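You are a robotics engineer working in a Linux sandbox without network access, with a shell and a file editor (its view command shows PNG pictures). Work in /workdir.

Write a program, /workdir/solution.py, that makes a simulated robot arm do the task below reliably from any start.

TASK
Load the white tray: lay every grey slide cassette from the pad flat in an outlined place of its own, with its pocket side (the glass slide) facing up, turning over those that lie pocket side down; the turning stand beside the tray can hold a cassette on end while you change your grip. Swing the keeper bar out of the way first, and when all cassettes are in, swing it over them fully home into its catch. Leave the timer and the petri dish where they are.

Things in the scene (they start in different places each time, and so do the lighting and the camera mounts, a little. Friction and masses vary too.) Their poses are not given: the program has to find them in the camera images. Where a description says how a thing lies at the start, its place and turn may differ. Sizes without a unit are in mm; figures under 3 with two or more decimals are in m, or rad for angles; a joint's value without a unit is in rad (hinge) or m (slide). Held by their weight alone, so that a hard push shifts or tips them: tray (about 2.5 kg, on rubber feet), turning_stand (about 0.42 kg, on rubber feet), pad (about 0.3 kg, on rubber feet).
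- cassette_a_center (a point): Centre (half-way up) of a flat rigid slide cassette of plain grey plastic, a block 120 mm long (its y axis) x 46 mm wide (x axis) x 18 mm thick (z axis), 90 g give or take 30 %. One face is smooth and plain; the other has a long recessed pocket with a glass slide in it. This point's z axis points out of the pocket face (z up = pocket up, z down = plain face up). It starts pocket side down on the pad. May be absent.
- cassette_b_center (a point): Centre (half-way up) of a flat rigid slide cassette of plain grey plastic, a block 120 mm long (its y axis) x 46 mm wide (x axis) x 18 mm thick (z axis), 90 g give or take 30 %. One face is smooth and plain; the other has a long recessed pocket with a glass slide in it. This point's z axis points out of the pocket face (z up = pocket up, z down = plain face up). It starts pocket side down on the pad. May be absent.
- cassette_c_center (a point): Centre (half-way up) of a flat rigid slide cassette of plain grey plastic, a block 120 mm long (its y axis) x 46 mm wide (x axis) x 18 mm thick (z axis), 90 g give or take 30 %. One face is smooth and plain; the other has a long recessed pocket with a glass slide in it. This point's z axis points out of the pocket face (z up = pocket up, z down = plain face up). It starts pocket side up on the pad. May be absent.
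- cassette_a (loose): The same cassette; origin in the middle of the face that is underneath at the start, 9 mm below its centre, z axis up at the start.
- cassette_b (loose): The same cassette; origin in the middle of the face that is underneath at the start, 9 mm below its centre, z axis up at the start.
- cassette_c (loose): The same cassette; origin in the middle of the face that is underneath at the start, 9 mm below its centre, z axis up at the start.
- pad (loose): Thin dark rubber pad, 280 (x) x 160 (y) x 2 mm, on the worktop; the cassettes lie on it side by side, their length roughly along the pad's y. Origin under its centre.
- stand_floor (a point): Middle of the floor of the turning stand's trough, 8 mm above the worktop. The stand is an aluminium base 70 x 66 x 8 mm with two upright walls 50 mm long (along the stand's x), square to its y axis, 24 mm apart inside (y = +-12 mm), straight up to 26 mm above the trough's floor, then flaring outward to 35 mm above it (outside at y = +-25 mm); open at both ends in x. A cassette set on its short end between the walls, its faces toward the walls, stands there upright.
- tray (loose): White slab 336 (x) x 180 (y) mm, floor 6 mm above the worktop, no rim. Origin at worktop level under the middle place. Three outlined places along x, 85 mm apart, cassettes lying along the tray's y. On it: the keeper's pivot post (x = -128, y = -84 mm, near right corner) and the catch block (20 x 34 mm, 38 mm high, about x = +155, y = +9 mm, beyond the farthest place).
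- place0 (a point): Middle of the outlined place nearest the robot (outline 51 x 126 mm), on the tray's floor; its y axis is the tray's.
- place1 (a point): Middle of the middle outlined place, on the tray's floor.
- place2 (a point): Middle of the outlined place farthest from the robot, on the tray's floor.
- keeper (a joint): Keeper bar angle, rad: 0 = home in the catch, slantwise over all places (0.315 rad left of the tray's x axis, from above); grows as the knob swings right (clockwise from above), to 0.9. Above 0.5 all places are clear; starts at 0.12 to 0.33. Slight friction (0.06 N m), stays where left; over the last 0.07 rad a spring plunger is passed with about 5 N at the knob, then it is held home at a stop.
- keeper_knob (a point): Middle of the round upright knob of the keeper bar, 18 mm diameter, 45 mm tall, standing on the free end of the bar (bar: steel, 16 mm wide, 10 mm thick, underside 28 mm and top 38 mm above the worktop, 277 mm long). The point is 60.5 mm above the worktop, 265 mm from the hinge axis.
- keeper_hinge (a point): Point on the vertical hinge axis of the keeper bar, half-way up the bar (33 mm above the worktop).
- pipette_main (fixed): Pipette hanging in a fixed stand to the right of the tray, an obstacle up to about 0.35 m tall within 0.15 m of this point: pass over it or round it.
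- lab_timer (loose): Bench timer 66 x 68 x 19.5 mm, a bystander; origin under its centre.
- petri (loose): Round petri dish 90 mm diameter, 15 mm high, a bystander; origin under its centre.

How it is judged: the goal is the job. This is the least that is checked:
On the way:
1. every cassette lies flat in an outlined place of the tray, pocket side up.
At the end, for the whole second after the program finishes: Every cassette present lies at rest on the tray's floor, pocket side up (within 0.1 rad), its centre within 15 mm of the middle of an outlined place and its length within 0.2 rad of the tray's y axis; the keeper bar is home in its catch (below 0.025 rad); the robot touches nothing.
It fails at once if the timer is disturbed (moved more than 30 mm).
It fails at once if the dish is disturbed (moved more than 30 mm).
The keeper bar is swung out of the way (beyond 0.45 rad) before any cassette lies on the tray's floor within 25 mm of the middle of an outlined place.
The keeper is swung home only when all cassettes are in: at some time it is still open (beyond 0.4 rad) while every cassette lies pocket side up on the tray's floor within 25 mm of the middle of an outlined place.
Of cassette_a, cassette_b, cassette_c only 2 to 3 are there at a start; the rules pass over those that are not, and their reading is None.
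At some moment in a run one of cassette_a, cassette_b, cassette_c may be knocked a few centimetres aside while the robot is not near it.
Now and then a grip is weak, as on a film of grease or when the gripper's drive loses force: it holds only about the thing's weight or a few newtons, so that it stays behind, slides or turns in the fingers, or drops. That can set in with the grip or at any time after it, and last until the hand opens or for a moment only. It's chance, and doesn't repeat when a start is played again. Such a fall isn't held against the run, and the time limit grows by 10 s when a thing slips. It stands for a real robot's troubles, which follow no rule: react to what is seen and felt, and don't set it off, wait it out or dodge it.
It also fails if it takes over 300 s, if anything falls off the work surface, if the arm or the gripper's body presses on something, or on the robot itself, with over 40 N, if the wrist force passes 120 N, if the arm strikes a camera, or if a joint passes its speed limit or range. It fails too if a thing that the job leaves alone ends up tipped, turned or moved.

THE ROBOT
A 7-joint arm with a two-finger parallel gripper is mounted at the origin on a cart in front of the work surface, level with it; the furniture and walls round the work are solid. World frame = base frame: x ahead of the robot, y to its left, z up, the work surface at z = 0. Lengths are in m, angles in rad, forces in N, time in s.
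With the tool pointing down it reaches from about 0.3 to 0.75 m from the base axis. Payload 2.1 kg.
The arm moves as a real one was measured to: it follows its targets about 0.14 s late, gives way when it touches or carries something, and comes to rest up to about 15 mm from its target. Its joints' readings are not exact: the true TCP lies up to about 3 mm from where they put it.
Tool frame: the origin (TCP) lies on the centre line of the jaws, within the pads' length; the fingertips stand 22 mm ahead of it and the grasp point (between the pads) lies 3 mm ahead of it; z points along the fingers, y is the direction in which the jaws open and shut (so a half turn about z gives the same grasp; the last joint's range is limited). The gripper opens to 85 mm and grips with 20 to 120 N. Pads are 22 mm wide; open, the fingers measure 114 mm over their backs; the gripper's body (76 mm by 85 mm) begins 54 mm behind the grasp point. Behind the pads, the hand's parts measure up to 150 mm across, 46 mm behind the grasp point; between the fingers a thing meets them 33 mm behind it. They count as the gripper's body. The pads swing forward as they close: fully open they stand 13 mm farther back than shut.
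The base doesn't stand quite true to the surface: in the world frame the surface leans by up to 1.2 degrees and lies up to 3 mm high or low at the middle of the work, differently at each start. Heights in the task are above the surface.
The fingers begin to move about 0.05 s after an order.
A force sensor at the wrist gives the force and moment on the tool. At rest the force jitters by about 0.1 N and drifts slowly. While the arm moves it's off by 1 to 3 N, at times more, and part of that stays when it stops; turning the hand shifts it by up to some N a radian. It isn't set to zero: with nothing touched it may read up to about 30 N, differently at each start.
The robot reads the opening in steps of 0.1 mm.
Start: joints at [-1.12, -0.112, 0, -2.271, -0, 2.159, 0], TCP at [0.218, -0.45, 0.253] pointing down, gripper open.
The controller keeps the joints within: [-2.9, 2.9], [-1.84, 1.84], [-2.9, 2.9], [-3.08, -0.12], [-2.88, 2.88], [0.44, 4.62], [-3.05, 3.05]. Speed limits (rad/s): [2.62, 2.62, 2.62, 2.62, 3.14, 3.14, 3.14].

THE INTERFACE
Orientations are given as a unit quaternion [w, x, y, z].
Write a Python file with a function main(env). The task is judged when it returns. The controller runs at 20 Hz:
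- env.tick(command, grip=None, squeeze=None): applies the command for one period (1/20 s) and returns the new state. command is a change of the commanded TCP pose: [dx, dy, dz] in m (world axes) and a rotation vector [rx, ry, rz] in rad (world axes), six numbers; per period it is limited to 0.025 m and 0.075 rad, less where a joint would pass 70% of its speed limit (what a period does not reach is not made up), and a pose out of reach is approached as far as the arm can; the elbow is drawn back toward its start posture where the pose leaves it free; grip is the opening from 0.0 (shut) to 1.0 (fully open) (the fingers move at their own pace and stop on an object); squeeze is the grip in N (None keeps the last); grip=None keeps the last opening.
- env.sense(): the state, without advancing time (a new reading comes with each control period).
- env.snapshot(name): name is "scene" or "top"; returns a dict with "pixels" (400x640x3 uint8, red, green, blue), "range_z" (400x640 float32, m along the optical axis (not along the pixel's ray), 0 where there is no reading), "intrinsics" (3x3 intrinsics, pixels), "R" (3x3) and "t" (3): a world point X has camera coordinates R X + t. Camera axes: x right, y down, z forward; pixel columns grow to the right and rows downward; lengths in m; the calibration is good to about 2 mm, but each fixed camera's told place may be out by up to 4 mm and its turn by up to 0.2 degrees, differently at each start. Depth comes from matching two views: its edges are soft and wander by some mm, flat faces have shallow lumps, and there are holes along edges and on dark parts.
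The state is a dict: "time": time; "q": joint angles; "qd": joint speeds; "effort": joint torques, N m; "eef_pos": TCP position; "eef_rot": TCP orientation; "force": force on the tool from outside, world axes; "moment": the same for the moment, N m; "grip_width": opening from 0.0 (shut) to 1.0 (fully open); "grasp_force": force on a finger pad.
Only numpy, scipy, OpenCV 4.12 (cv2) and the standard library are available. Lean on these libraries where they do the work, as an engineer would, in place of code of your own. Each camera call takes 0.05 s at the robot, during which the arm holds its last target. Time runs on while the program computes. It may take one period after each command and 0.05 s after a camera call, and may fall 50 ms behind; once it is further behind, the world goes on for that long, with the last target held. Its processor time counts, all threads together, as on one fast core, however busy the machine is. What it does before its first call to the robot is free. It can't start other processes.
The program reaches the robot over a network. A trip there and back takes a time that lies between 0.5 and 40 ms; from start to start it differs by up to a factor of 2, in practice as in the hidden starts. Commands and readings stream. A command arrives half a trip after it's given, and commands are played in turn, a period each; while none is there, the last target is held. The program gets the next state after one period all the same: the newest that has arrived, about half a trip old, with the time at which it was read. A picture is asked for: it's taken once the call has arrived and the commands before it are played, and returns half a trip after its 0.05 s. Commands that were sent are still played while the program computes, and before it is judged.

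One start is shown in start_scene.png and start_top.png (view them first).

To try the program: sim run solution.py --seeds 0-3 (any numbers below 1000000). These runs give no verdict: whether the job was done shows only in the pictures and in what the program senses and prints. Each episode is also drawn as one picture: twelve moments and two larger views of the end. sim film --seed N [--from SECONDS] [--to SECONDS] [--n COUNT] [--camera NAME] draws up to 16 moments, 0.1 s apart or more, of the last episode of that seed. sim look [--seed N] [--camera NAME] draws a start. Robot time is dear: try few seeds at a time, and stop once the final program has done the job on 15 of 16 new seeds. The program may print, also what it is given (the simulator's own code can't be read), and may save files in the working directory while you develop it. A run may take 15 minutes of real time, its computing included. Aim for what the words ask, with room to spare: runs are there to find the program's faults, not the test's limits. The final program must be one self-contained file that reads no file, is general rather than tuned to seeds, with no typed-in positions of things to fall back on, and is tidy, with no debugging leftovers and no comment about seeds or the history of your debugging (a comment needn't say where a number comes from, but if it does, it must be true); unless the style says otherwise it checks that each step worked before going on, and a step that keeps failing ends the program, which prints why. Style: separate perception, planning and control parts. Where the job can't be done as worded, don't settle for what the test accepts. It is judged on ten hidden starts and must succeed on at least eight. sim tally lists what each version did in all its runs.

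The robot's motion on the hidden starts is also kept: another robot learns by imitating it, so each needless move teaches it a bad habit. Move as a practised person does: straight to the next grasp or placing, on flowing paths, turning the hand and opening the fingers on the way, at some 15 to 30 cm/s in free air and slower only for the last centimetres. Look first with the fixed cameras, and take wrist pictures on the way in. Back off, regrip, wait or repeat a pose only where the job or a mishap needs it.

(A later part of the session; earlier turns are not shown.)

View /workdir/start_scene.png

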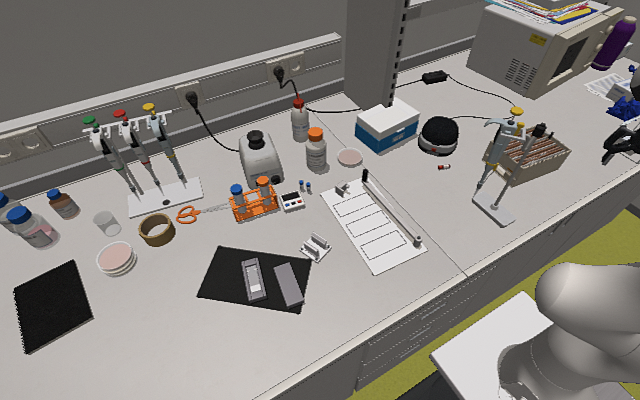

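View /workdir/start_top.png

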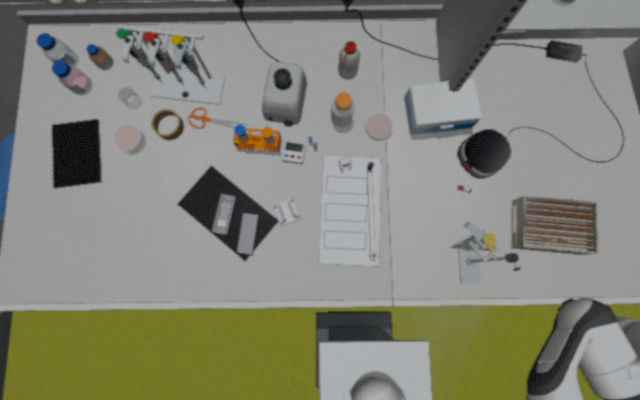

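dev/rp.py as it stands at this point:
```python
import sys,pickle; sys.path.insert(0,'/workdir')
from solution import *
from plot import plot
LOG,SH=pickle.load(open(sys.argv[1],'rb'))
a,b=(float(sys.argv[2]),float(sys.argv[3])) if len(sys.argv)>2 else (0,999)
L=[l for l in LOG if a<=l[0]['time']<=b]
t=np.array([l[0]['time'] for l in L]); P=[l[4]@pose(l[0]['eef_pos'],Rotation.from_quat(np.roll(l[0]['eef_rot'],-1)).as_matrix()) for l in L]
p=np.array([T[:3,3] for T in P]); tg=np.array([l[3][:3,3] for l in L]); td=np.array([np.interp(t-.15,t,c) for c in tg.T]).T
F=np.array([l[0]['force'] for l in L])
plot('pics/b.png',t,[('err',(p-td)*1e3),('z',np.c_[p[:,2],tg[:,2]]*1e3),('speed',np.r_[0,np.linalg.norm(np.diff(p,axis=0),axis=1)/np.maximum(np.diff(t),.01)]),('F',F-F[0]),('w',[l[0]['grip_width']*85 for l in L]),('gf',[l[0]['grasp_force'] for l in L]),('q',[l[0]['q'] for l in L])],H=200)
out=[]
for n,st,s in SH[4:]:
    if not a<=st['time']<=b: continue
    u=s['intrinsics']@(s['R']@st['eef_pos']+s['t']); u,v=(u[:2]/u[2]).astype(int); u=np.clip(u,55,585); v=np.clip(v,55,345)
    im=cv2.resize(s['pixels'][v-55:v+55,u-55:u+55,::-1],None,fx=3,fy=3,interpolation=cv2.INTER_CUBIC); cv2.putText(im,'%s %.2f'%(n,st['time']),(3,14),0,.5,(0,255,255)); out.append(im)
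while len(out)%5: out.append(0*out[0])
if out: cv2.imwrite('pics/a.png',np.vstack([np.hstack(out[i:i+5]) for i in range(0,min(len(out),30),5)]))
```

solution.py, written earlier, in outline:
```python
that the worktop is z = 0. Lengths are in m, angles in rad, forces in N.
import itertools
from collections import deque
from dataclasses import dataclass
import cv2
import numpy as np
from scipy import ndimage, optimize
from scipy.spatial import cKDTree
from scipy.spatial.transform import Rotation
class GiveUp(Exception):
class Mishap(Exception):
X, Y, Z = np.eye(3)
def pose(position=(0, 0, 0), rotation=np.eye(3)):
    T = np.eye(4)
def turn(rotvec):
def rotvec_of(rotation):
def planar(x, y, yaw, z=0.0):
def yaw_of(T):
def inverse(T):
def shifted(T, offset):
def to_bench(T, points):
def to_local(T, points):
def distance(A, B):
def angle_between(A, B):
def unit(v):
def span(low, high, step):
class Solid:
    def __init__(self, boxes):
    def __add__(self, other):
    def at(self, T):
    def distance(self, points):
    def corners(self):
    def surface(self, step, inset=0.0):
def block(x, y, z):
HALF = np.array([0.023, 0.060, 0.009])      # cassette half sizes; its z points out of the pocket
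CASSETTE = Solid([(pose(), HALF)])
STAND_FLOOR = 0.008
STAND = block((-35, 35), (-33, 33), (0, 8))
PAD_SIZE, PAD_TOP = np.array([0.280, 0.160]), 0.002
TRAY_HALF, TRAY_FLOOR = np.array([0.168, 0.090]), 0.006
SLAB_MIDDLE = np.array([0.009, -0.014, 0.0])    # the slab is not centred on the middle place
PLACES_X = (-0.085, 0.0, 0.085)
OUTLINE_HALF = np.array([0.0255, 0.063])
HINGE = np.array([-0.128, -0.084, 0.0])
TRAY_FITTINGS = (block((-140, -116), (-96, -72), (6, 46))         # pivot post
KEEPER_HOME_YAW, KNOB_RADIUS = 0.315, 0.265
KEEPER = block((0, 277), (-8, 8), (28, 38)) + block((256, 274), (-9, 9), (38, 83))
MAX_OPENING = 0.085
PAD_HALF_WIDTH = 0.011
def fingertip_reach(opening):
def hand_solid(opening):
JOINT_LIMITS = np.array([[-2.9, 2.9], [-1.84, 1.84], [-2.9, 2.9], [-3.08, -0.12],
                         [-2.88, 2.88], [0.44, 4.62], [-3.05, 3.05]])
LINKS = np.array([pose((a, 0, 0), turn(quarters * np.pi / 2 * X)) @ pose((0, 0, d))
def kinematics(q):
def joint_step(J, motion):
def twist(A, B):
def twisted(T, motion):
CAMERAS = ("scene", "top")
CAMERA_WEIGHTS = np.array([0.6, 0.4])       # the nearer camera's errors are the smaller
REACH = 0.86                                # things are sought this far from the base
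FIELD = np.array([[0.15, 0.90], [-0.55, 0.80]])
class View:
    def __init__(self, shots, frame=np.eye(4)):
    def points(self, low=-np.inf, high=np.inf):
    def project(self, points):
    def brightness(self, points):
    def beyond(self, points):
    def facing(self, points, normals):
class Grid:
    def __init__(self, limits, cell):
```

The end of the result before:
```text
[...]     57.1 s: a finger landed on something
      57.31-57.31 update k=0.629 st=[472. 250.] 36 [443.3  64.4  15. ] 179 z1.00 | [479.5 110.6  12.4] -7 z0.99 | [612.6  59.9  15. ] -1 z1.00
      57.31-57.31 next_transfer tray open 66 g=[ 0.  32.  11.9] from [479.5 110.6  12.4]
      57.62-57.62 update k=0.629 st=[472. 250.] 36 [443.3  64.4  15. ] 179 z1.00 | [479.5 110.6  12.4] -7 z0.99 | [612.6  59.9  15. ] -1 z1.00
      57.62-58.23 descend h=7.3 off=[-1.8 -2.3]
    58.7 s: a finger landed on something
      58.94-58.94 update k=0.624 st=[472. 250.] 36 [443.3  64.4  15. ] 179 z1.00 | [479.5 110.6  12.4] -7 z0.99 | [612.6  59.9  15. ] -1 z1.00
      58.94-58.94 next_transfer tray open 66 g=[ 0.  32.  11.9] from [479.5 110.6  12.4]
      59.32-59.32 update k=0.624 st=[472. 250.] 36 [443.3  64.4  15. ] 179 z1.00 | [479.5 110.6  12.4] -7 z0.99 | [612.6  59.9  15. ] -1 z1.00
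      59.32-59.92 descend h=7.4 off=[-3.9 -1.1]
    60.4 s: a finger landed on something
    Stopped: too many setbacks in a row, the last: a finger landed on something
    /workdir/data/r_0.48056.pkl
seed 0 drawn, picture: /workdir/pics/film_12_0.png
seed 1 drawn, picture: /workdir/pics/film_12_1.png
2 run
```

```bash
cd /workdir; ls -la data; python3 dev/rp.py data/r_0.45633.pkl; sim film --seed 1 --from 36 --to 50 --n 16
```

View /workdir/pics/b.png

View /workdir/pics/a.png

View /workdir/pics/film_12_1.png

```text
total 228320
drwxr-xr-x 2 agent agent     4096 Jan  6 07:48 .
drwxr-xr-x 6 agent agent     4096 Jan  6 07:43 ..
-rw-r--r-- 1 agent agent 21944418 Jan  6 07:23 dyn.pkl
-rw-r--r-- 1 agent agent 56021640 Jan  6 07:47 r_0.45633.pkl
-rw-r--r-- 1 agent agent 67108864 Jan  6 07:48 r_0.48056.pkl
-rw-r--r-- 1 agent agent   299291 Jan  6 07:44 ref0.pkl
-rw-r--r-- 1 agent agent   416431 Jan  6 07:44 ref1.pkl
-rw-r--r-- 1 agent agent   415750 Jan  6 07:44 ref2.pkl
-rw-r--r-- 1 agent agent   283144 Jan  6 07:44 ref3.pkl
-rw-r--r-- 1 agent agent   292185 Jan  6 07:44 ref4.pkl
-rw-r--r-- 1 agent agent   282153 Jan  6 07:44 ref5.pkl
-rw-r--r-- 1 agent agent   292603 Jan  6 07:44 ref6.pkl
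-rw-r--r-- 1 agent agent   360344 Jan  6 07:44 ref7.pkl
-rw-r--r-- 1 agent agent 10755074 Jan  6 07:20 seed0.pkl
-rw-r--r-- 1 agent agent 10755074 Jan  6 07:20 seed1.pkl
-rw-r--r-- 1 agent agent 10755074 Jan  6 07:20 seed2.pkl
-rw-r--r-- 1 agent agent 10755074 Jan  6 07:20 seed3.pkl
-rw-r--r-- 1 agent agent 10755074 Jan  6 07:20 seed4.pkl
-rw-r--r-- 1 agent agent 10755074 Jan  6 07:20 seed5.pkl
-rw-r--r-- 1 agent agent 10755074 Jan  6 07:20 seed6.pkl
-rw-r--r-- 1 agent agent 10755074 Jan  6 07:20 seed7.pkl
-rw-r--r-- 1 agent agent      320 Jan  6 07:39 x.npy
picture: /workdir/pics/part_0_1.png
```

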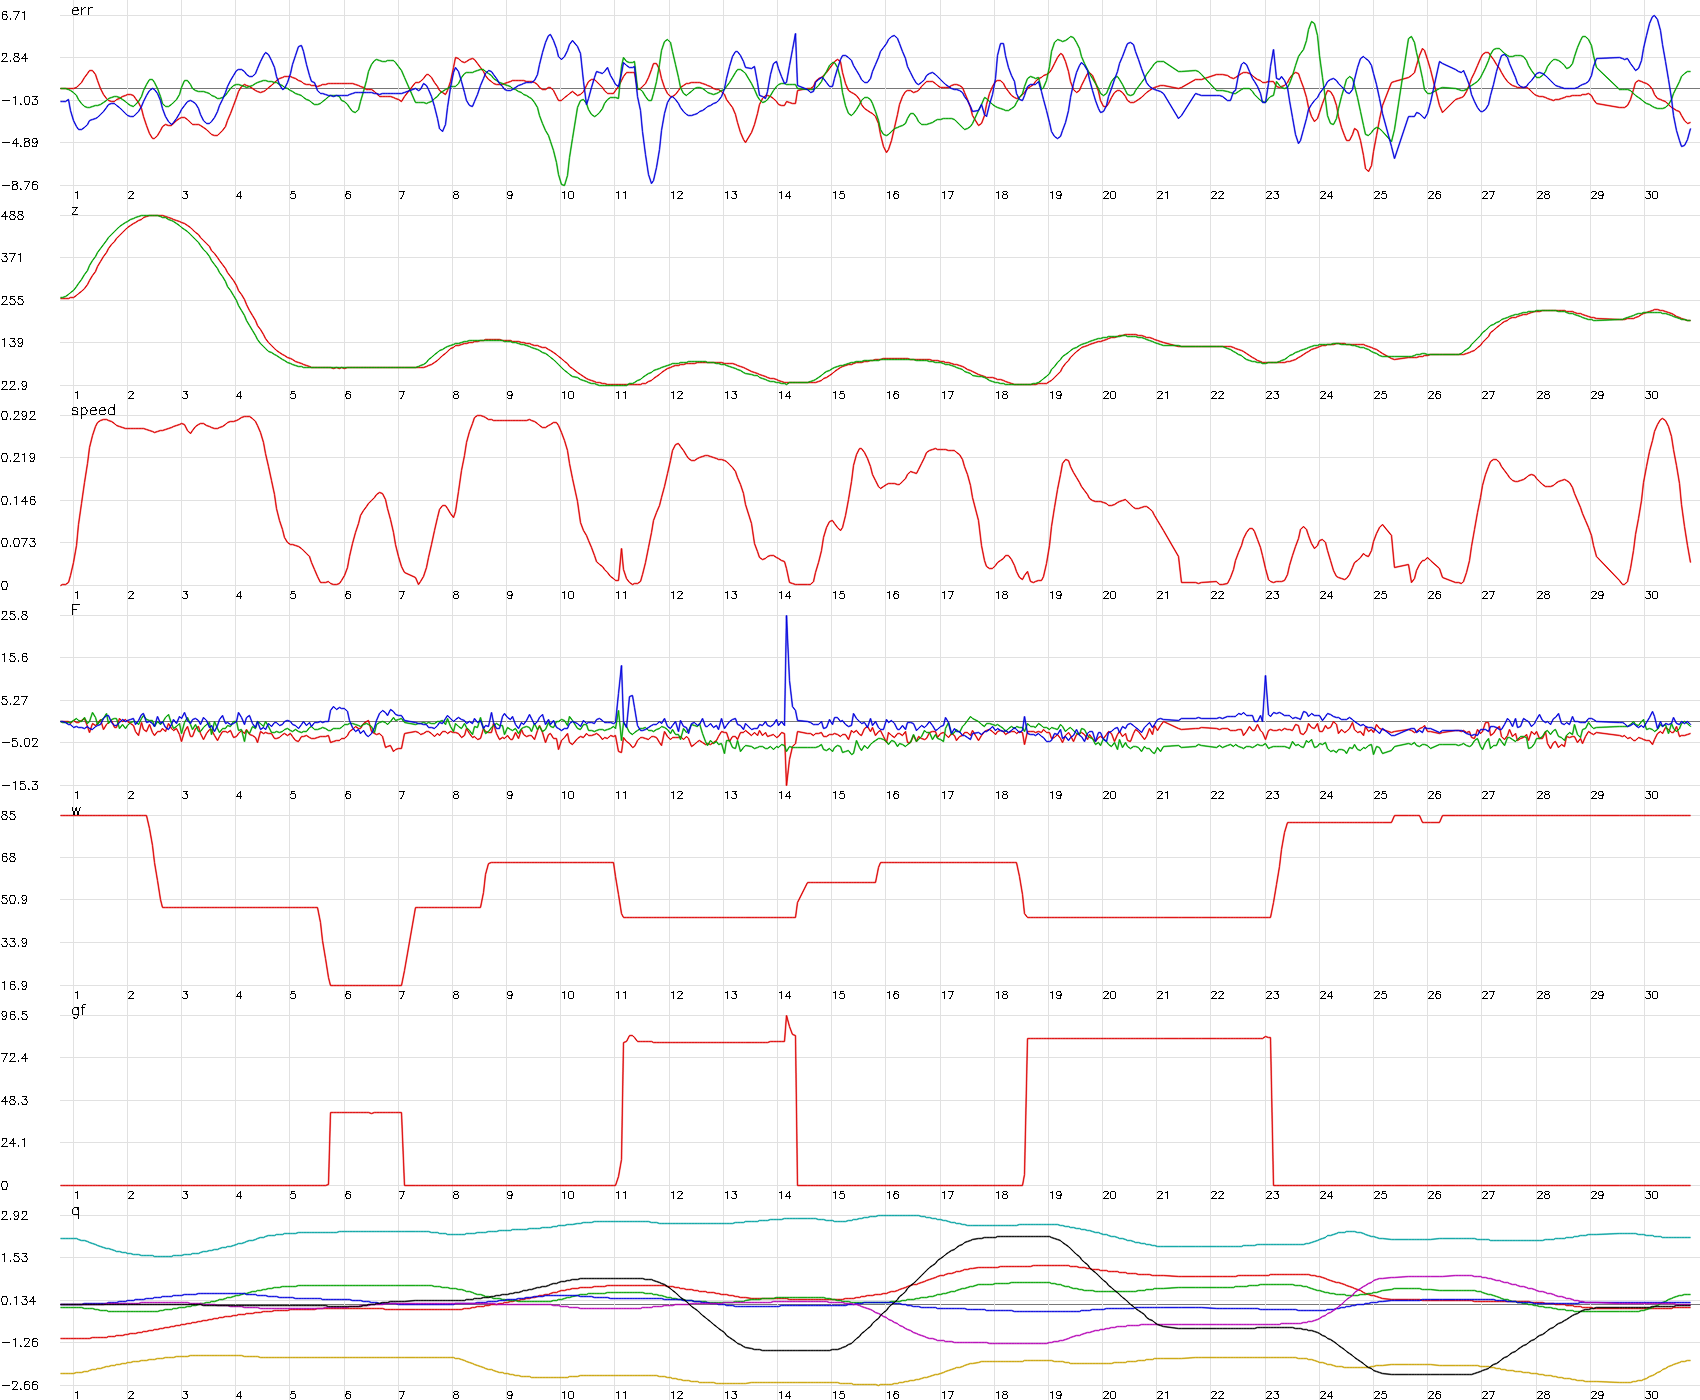

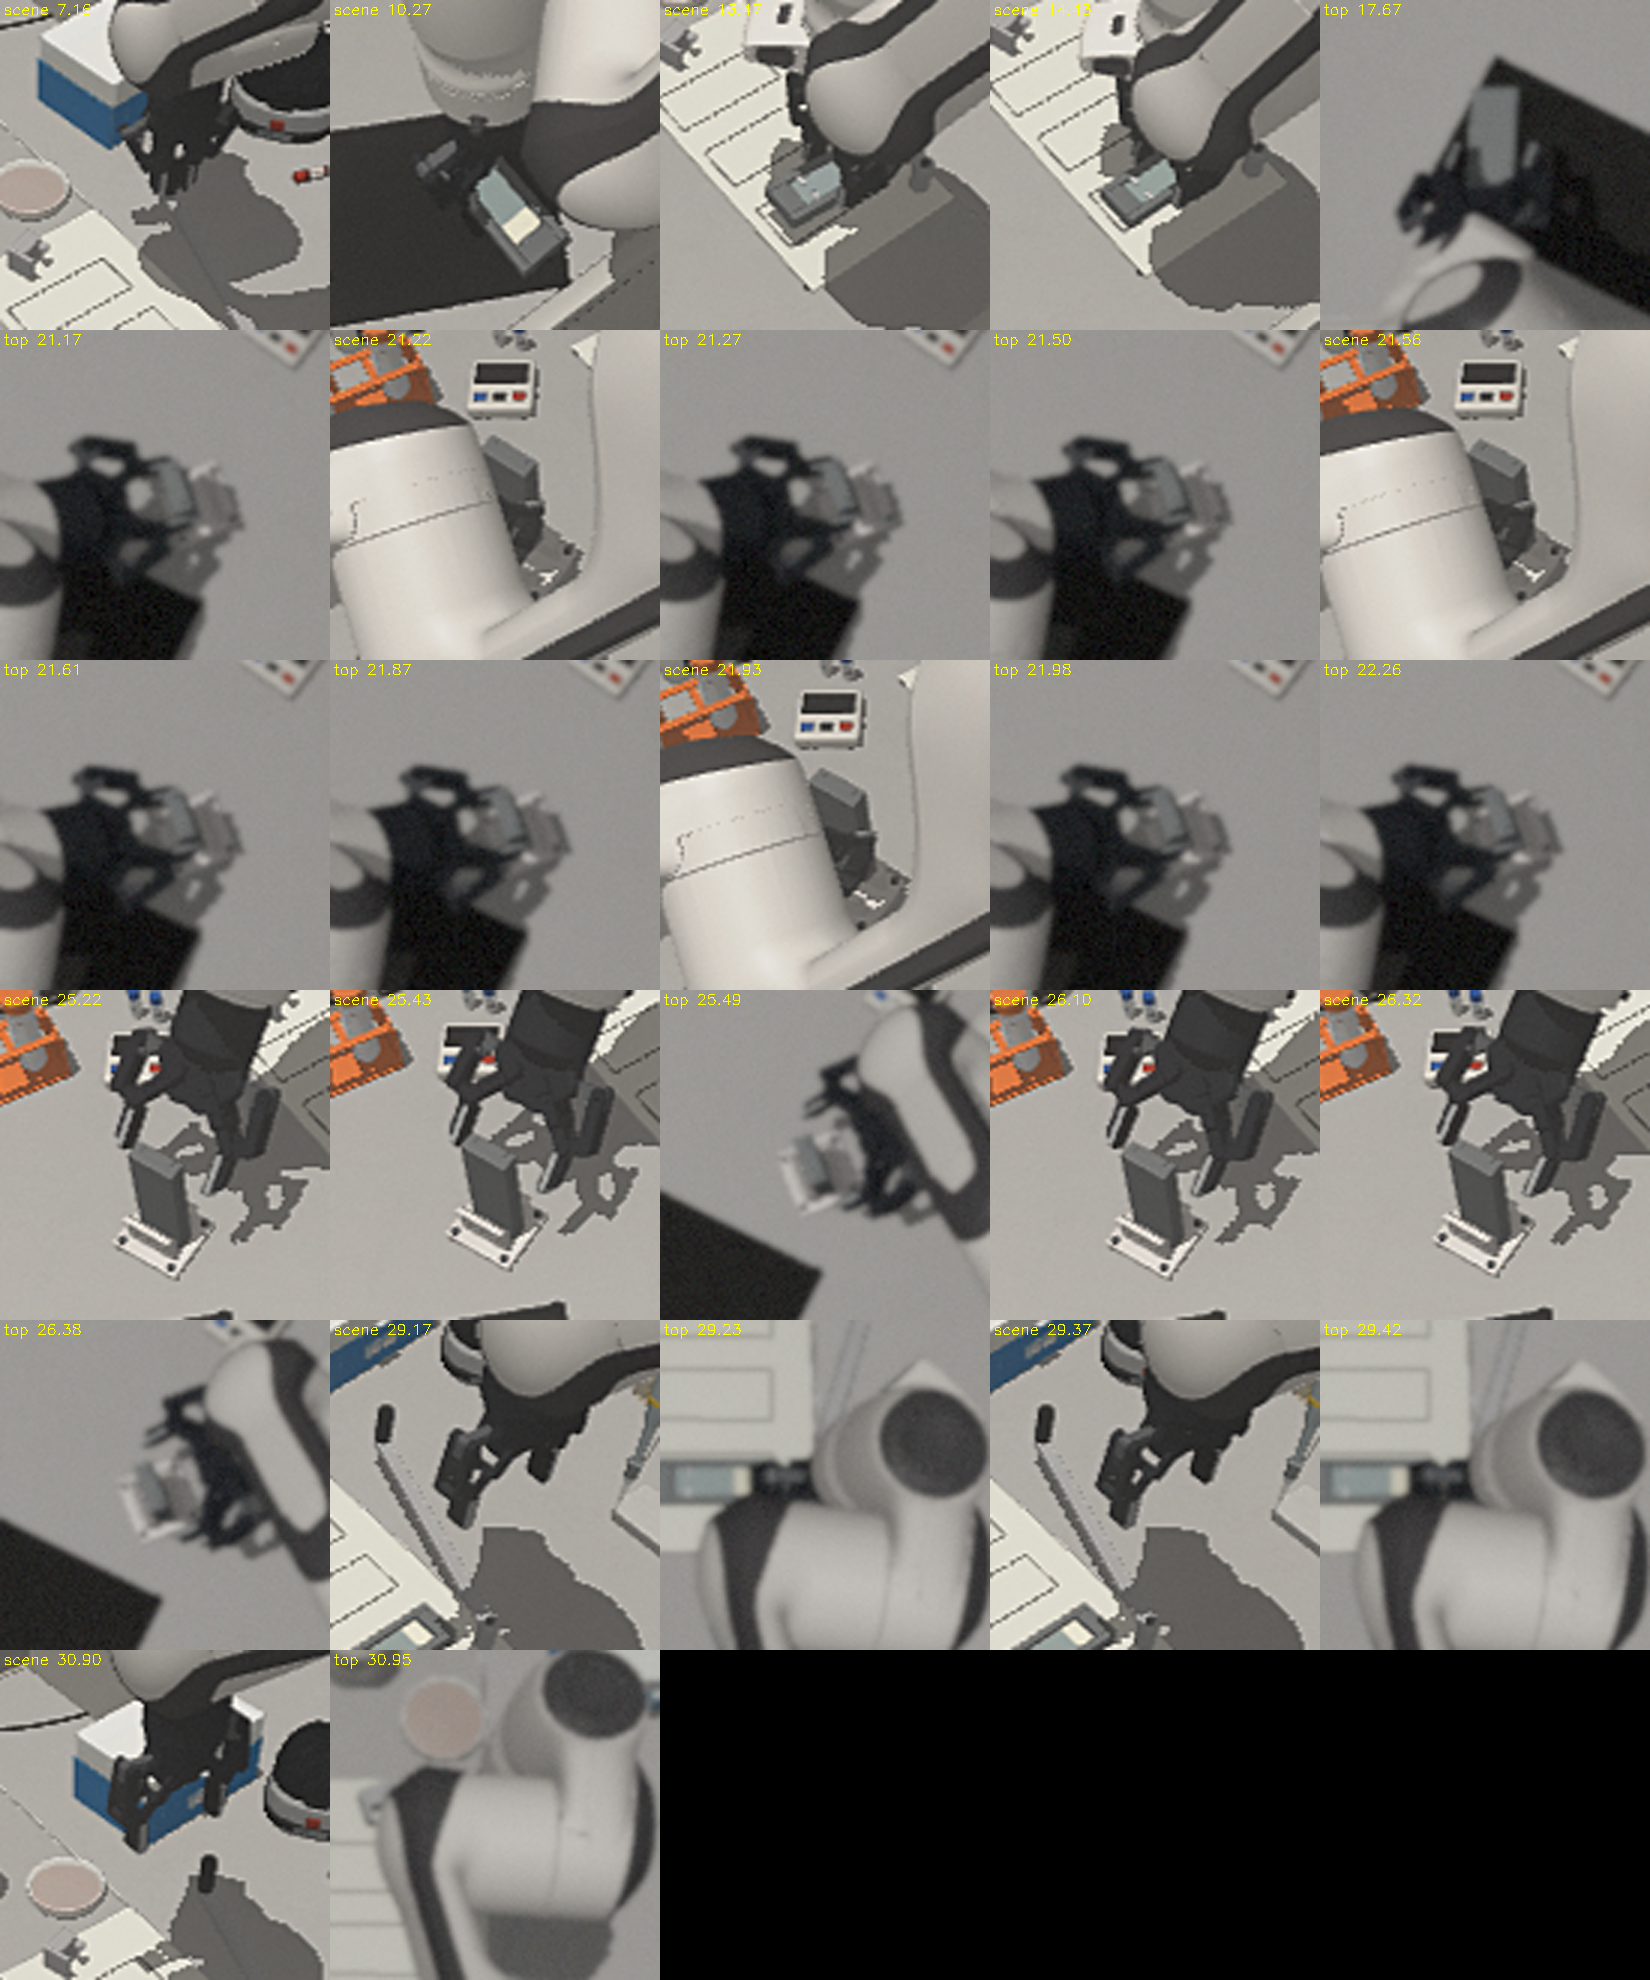

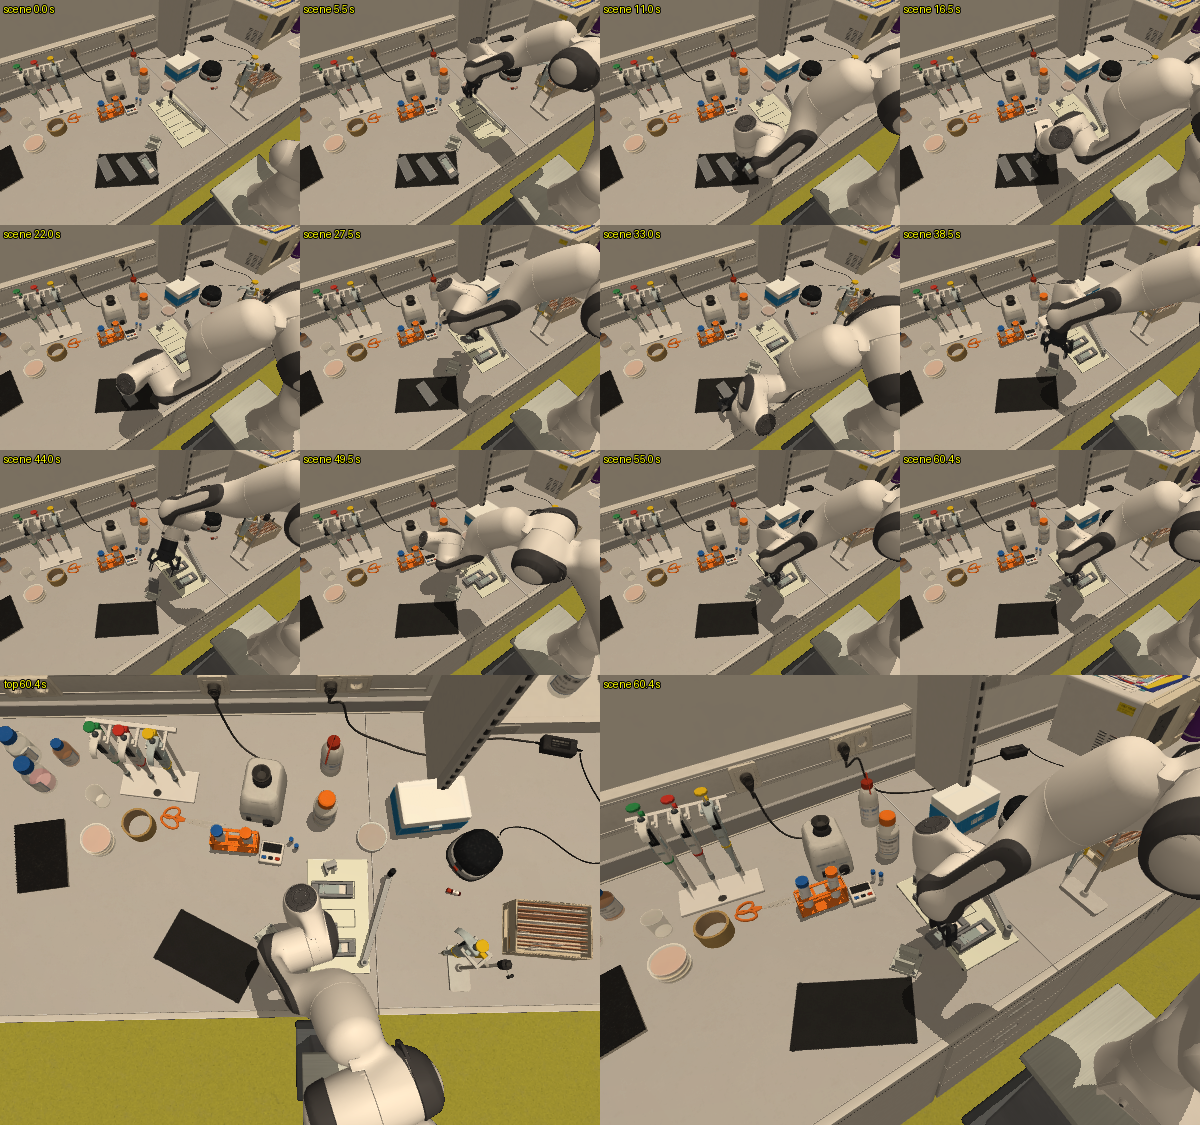

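```bash
cd /workdir; sim film --seed 1 --from 41 --to 53 --n 12 --camera top; python3 - <<'E'
import cv2; im=cv2.imread('/workdir/pics/part_0_1.png'); print(im.shape)
E
ls -t pics | head -3
cat > dev/replay.py <<'E'
import sys,pickle,zlib; sys.path.insert(0,'/workdir')
from solution import *
np.set_printoptions(precision=2,suppress=True,linewidth=200)
def load(f):
    LOG,SH=pickle.load(open(f,'rb'))
    out=[]
    for n,st,s in SH:
        if isinstance(s,str):
            s=pickle.load(open(s,'rb'))
        out.append((n,st,s))
    return LOG,out
class Env:
    def __init__(s,SH): s.SH=SH; s.k=0
    def sense(s): return s.SH[0][1]
    def snapshot(s,n): s.k+=1; return s.SH[s.k-1][2]
def at(SH,sc,*ts):
    L=[min(SH,key=lambda x:abs(x[1]['time']-t)) for t in ts]; st=L[-1][1]
    return [View([s],sc.frames[n]) for n,_,s in L], sc.from_world@kinematics(st['q'])[0], st['grip_width']*.085
E
cat > dev/t2.py <<'E'
from replay import *
LOG,SH=load('data/r_0.45633.pkl'); sc=Scene(Env(SH))
T=sc.stand@pose(.068*Z,turn(np.pi/2*X))
im=np.full((500,1800,3),255,'u1')
for k,t in enumerate((25.22,26.1,29.17,29.23)):
    V,tool,w=at(SH,sc,t); p=near(V[0].cloud.reshape(-1,3).astype(float),T[:3,3],.1); q=near(sc.loose_points(V,hand_solid(w).at(tool),.14),T[:3,3],.1)
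    for pts,col in((p,(200,200,200)),(q,(0,0,0))):
        for a in to_local(T,pts):
            cv2.circle(im,(int(110+450*k+a[2]*2500),int(250-a[1]*2500)),1,col,-1); cv2.circle(im,(int(330+450*k+a[0]*2500),int(250-a[1]*2500)),1,col,-1)
    cv2.rectangle(im,(110+450*k-22,100),(110+450*k+22,400),(0,0,255)); cv2.rectangle(im,(330+450*k-57,100),(330+450*k+57,400),(0,0,255))
    F=CASSETTE_MODEL.fit(T,q,V); print(t,len(q),CASSETTE_MODEL.evidence(T,V),CASSETTE_MODEL.evidence(F,V),twist(T,F)*1e3)
cv2.imwrite('pics/a.png',im)
E
python3 dev/t2.py
```

View /workdir/pics/a.png

```text
picture: /workdir/pics/part_1_1.png
(900, 1200, 3)
part_1_1.png
part_0_1.png
a.png
25.22 332 (186, 50) (232, 26) [ -1.25  -2.75   1.08  13.19  16.55 -71.01]
26.1 318 (157, 74) (230, 27) [ -0.68  -3.9    1.12  -7.22   3.21 -82.8 ]
29.17 318 (183, 50) (225, 28) [ -0.93  -3.25   1.15  -3.03 -10.56 -60.9 ]
29.23 75 (15, 7) (14, 7) [ -2.96   1.04  -0.99  77.18 -16.91 -58.43]
```

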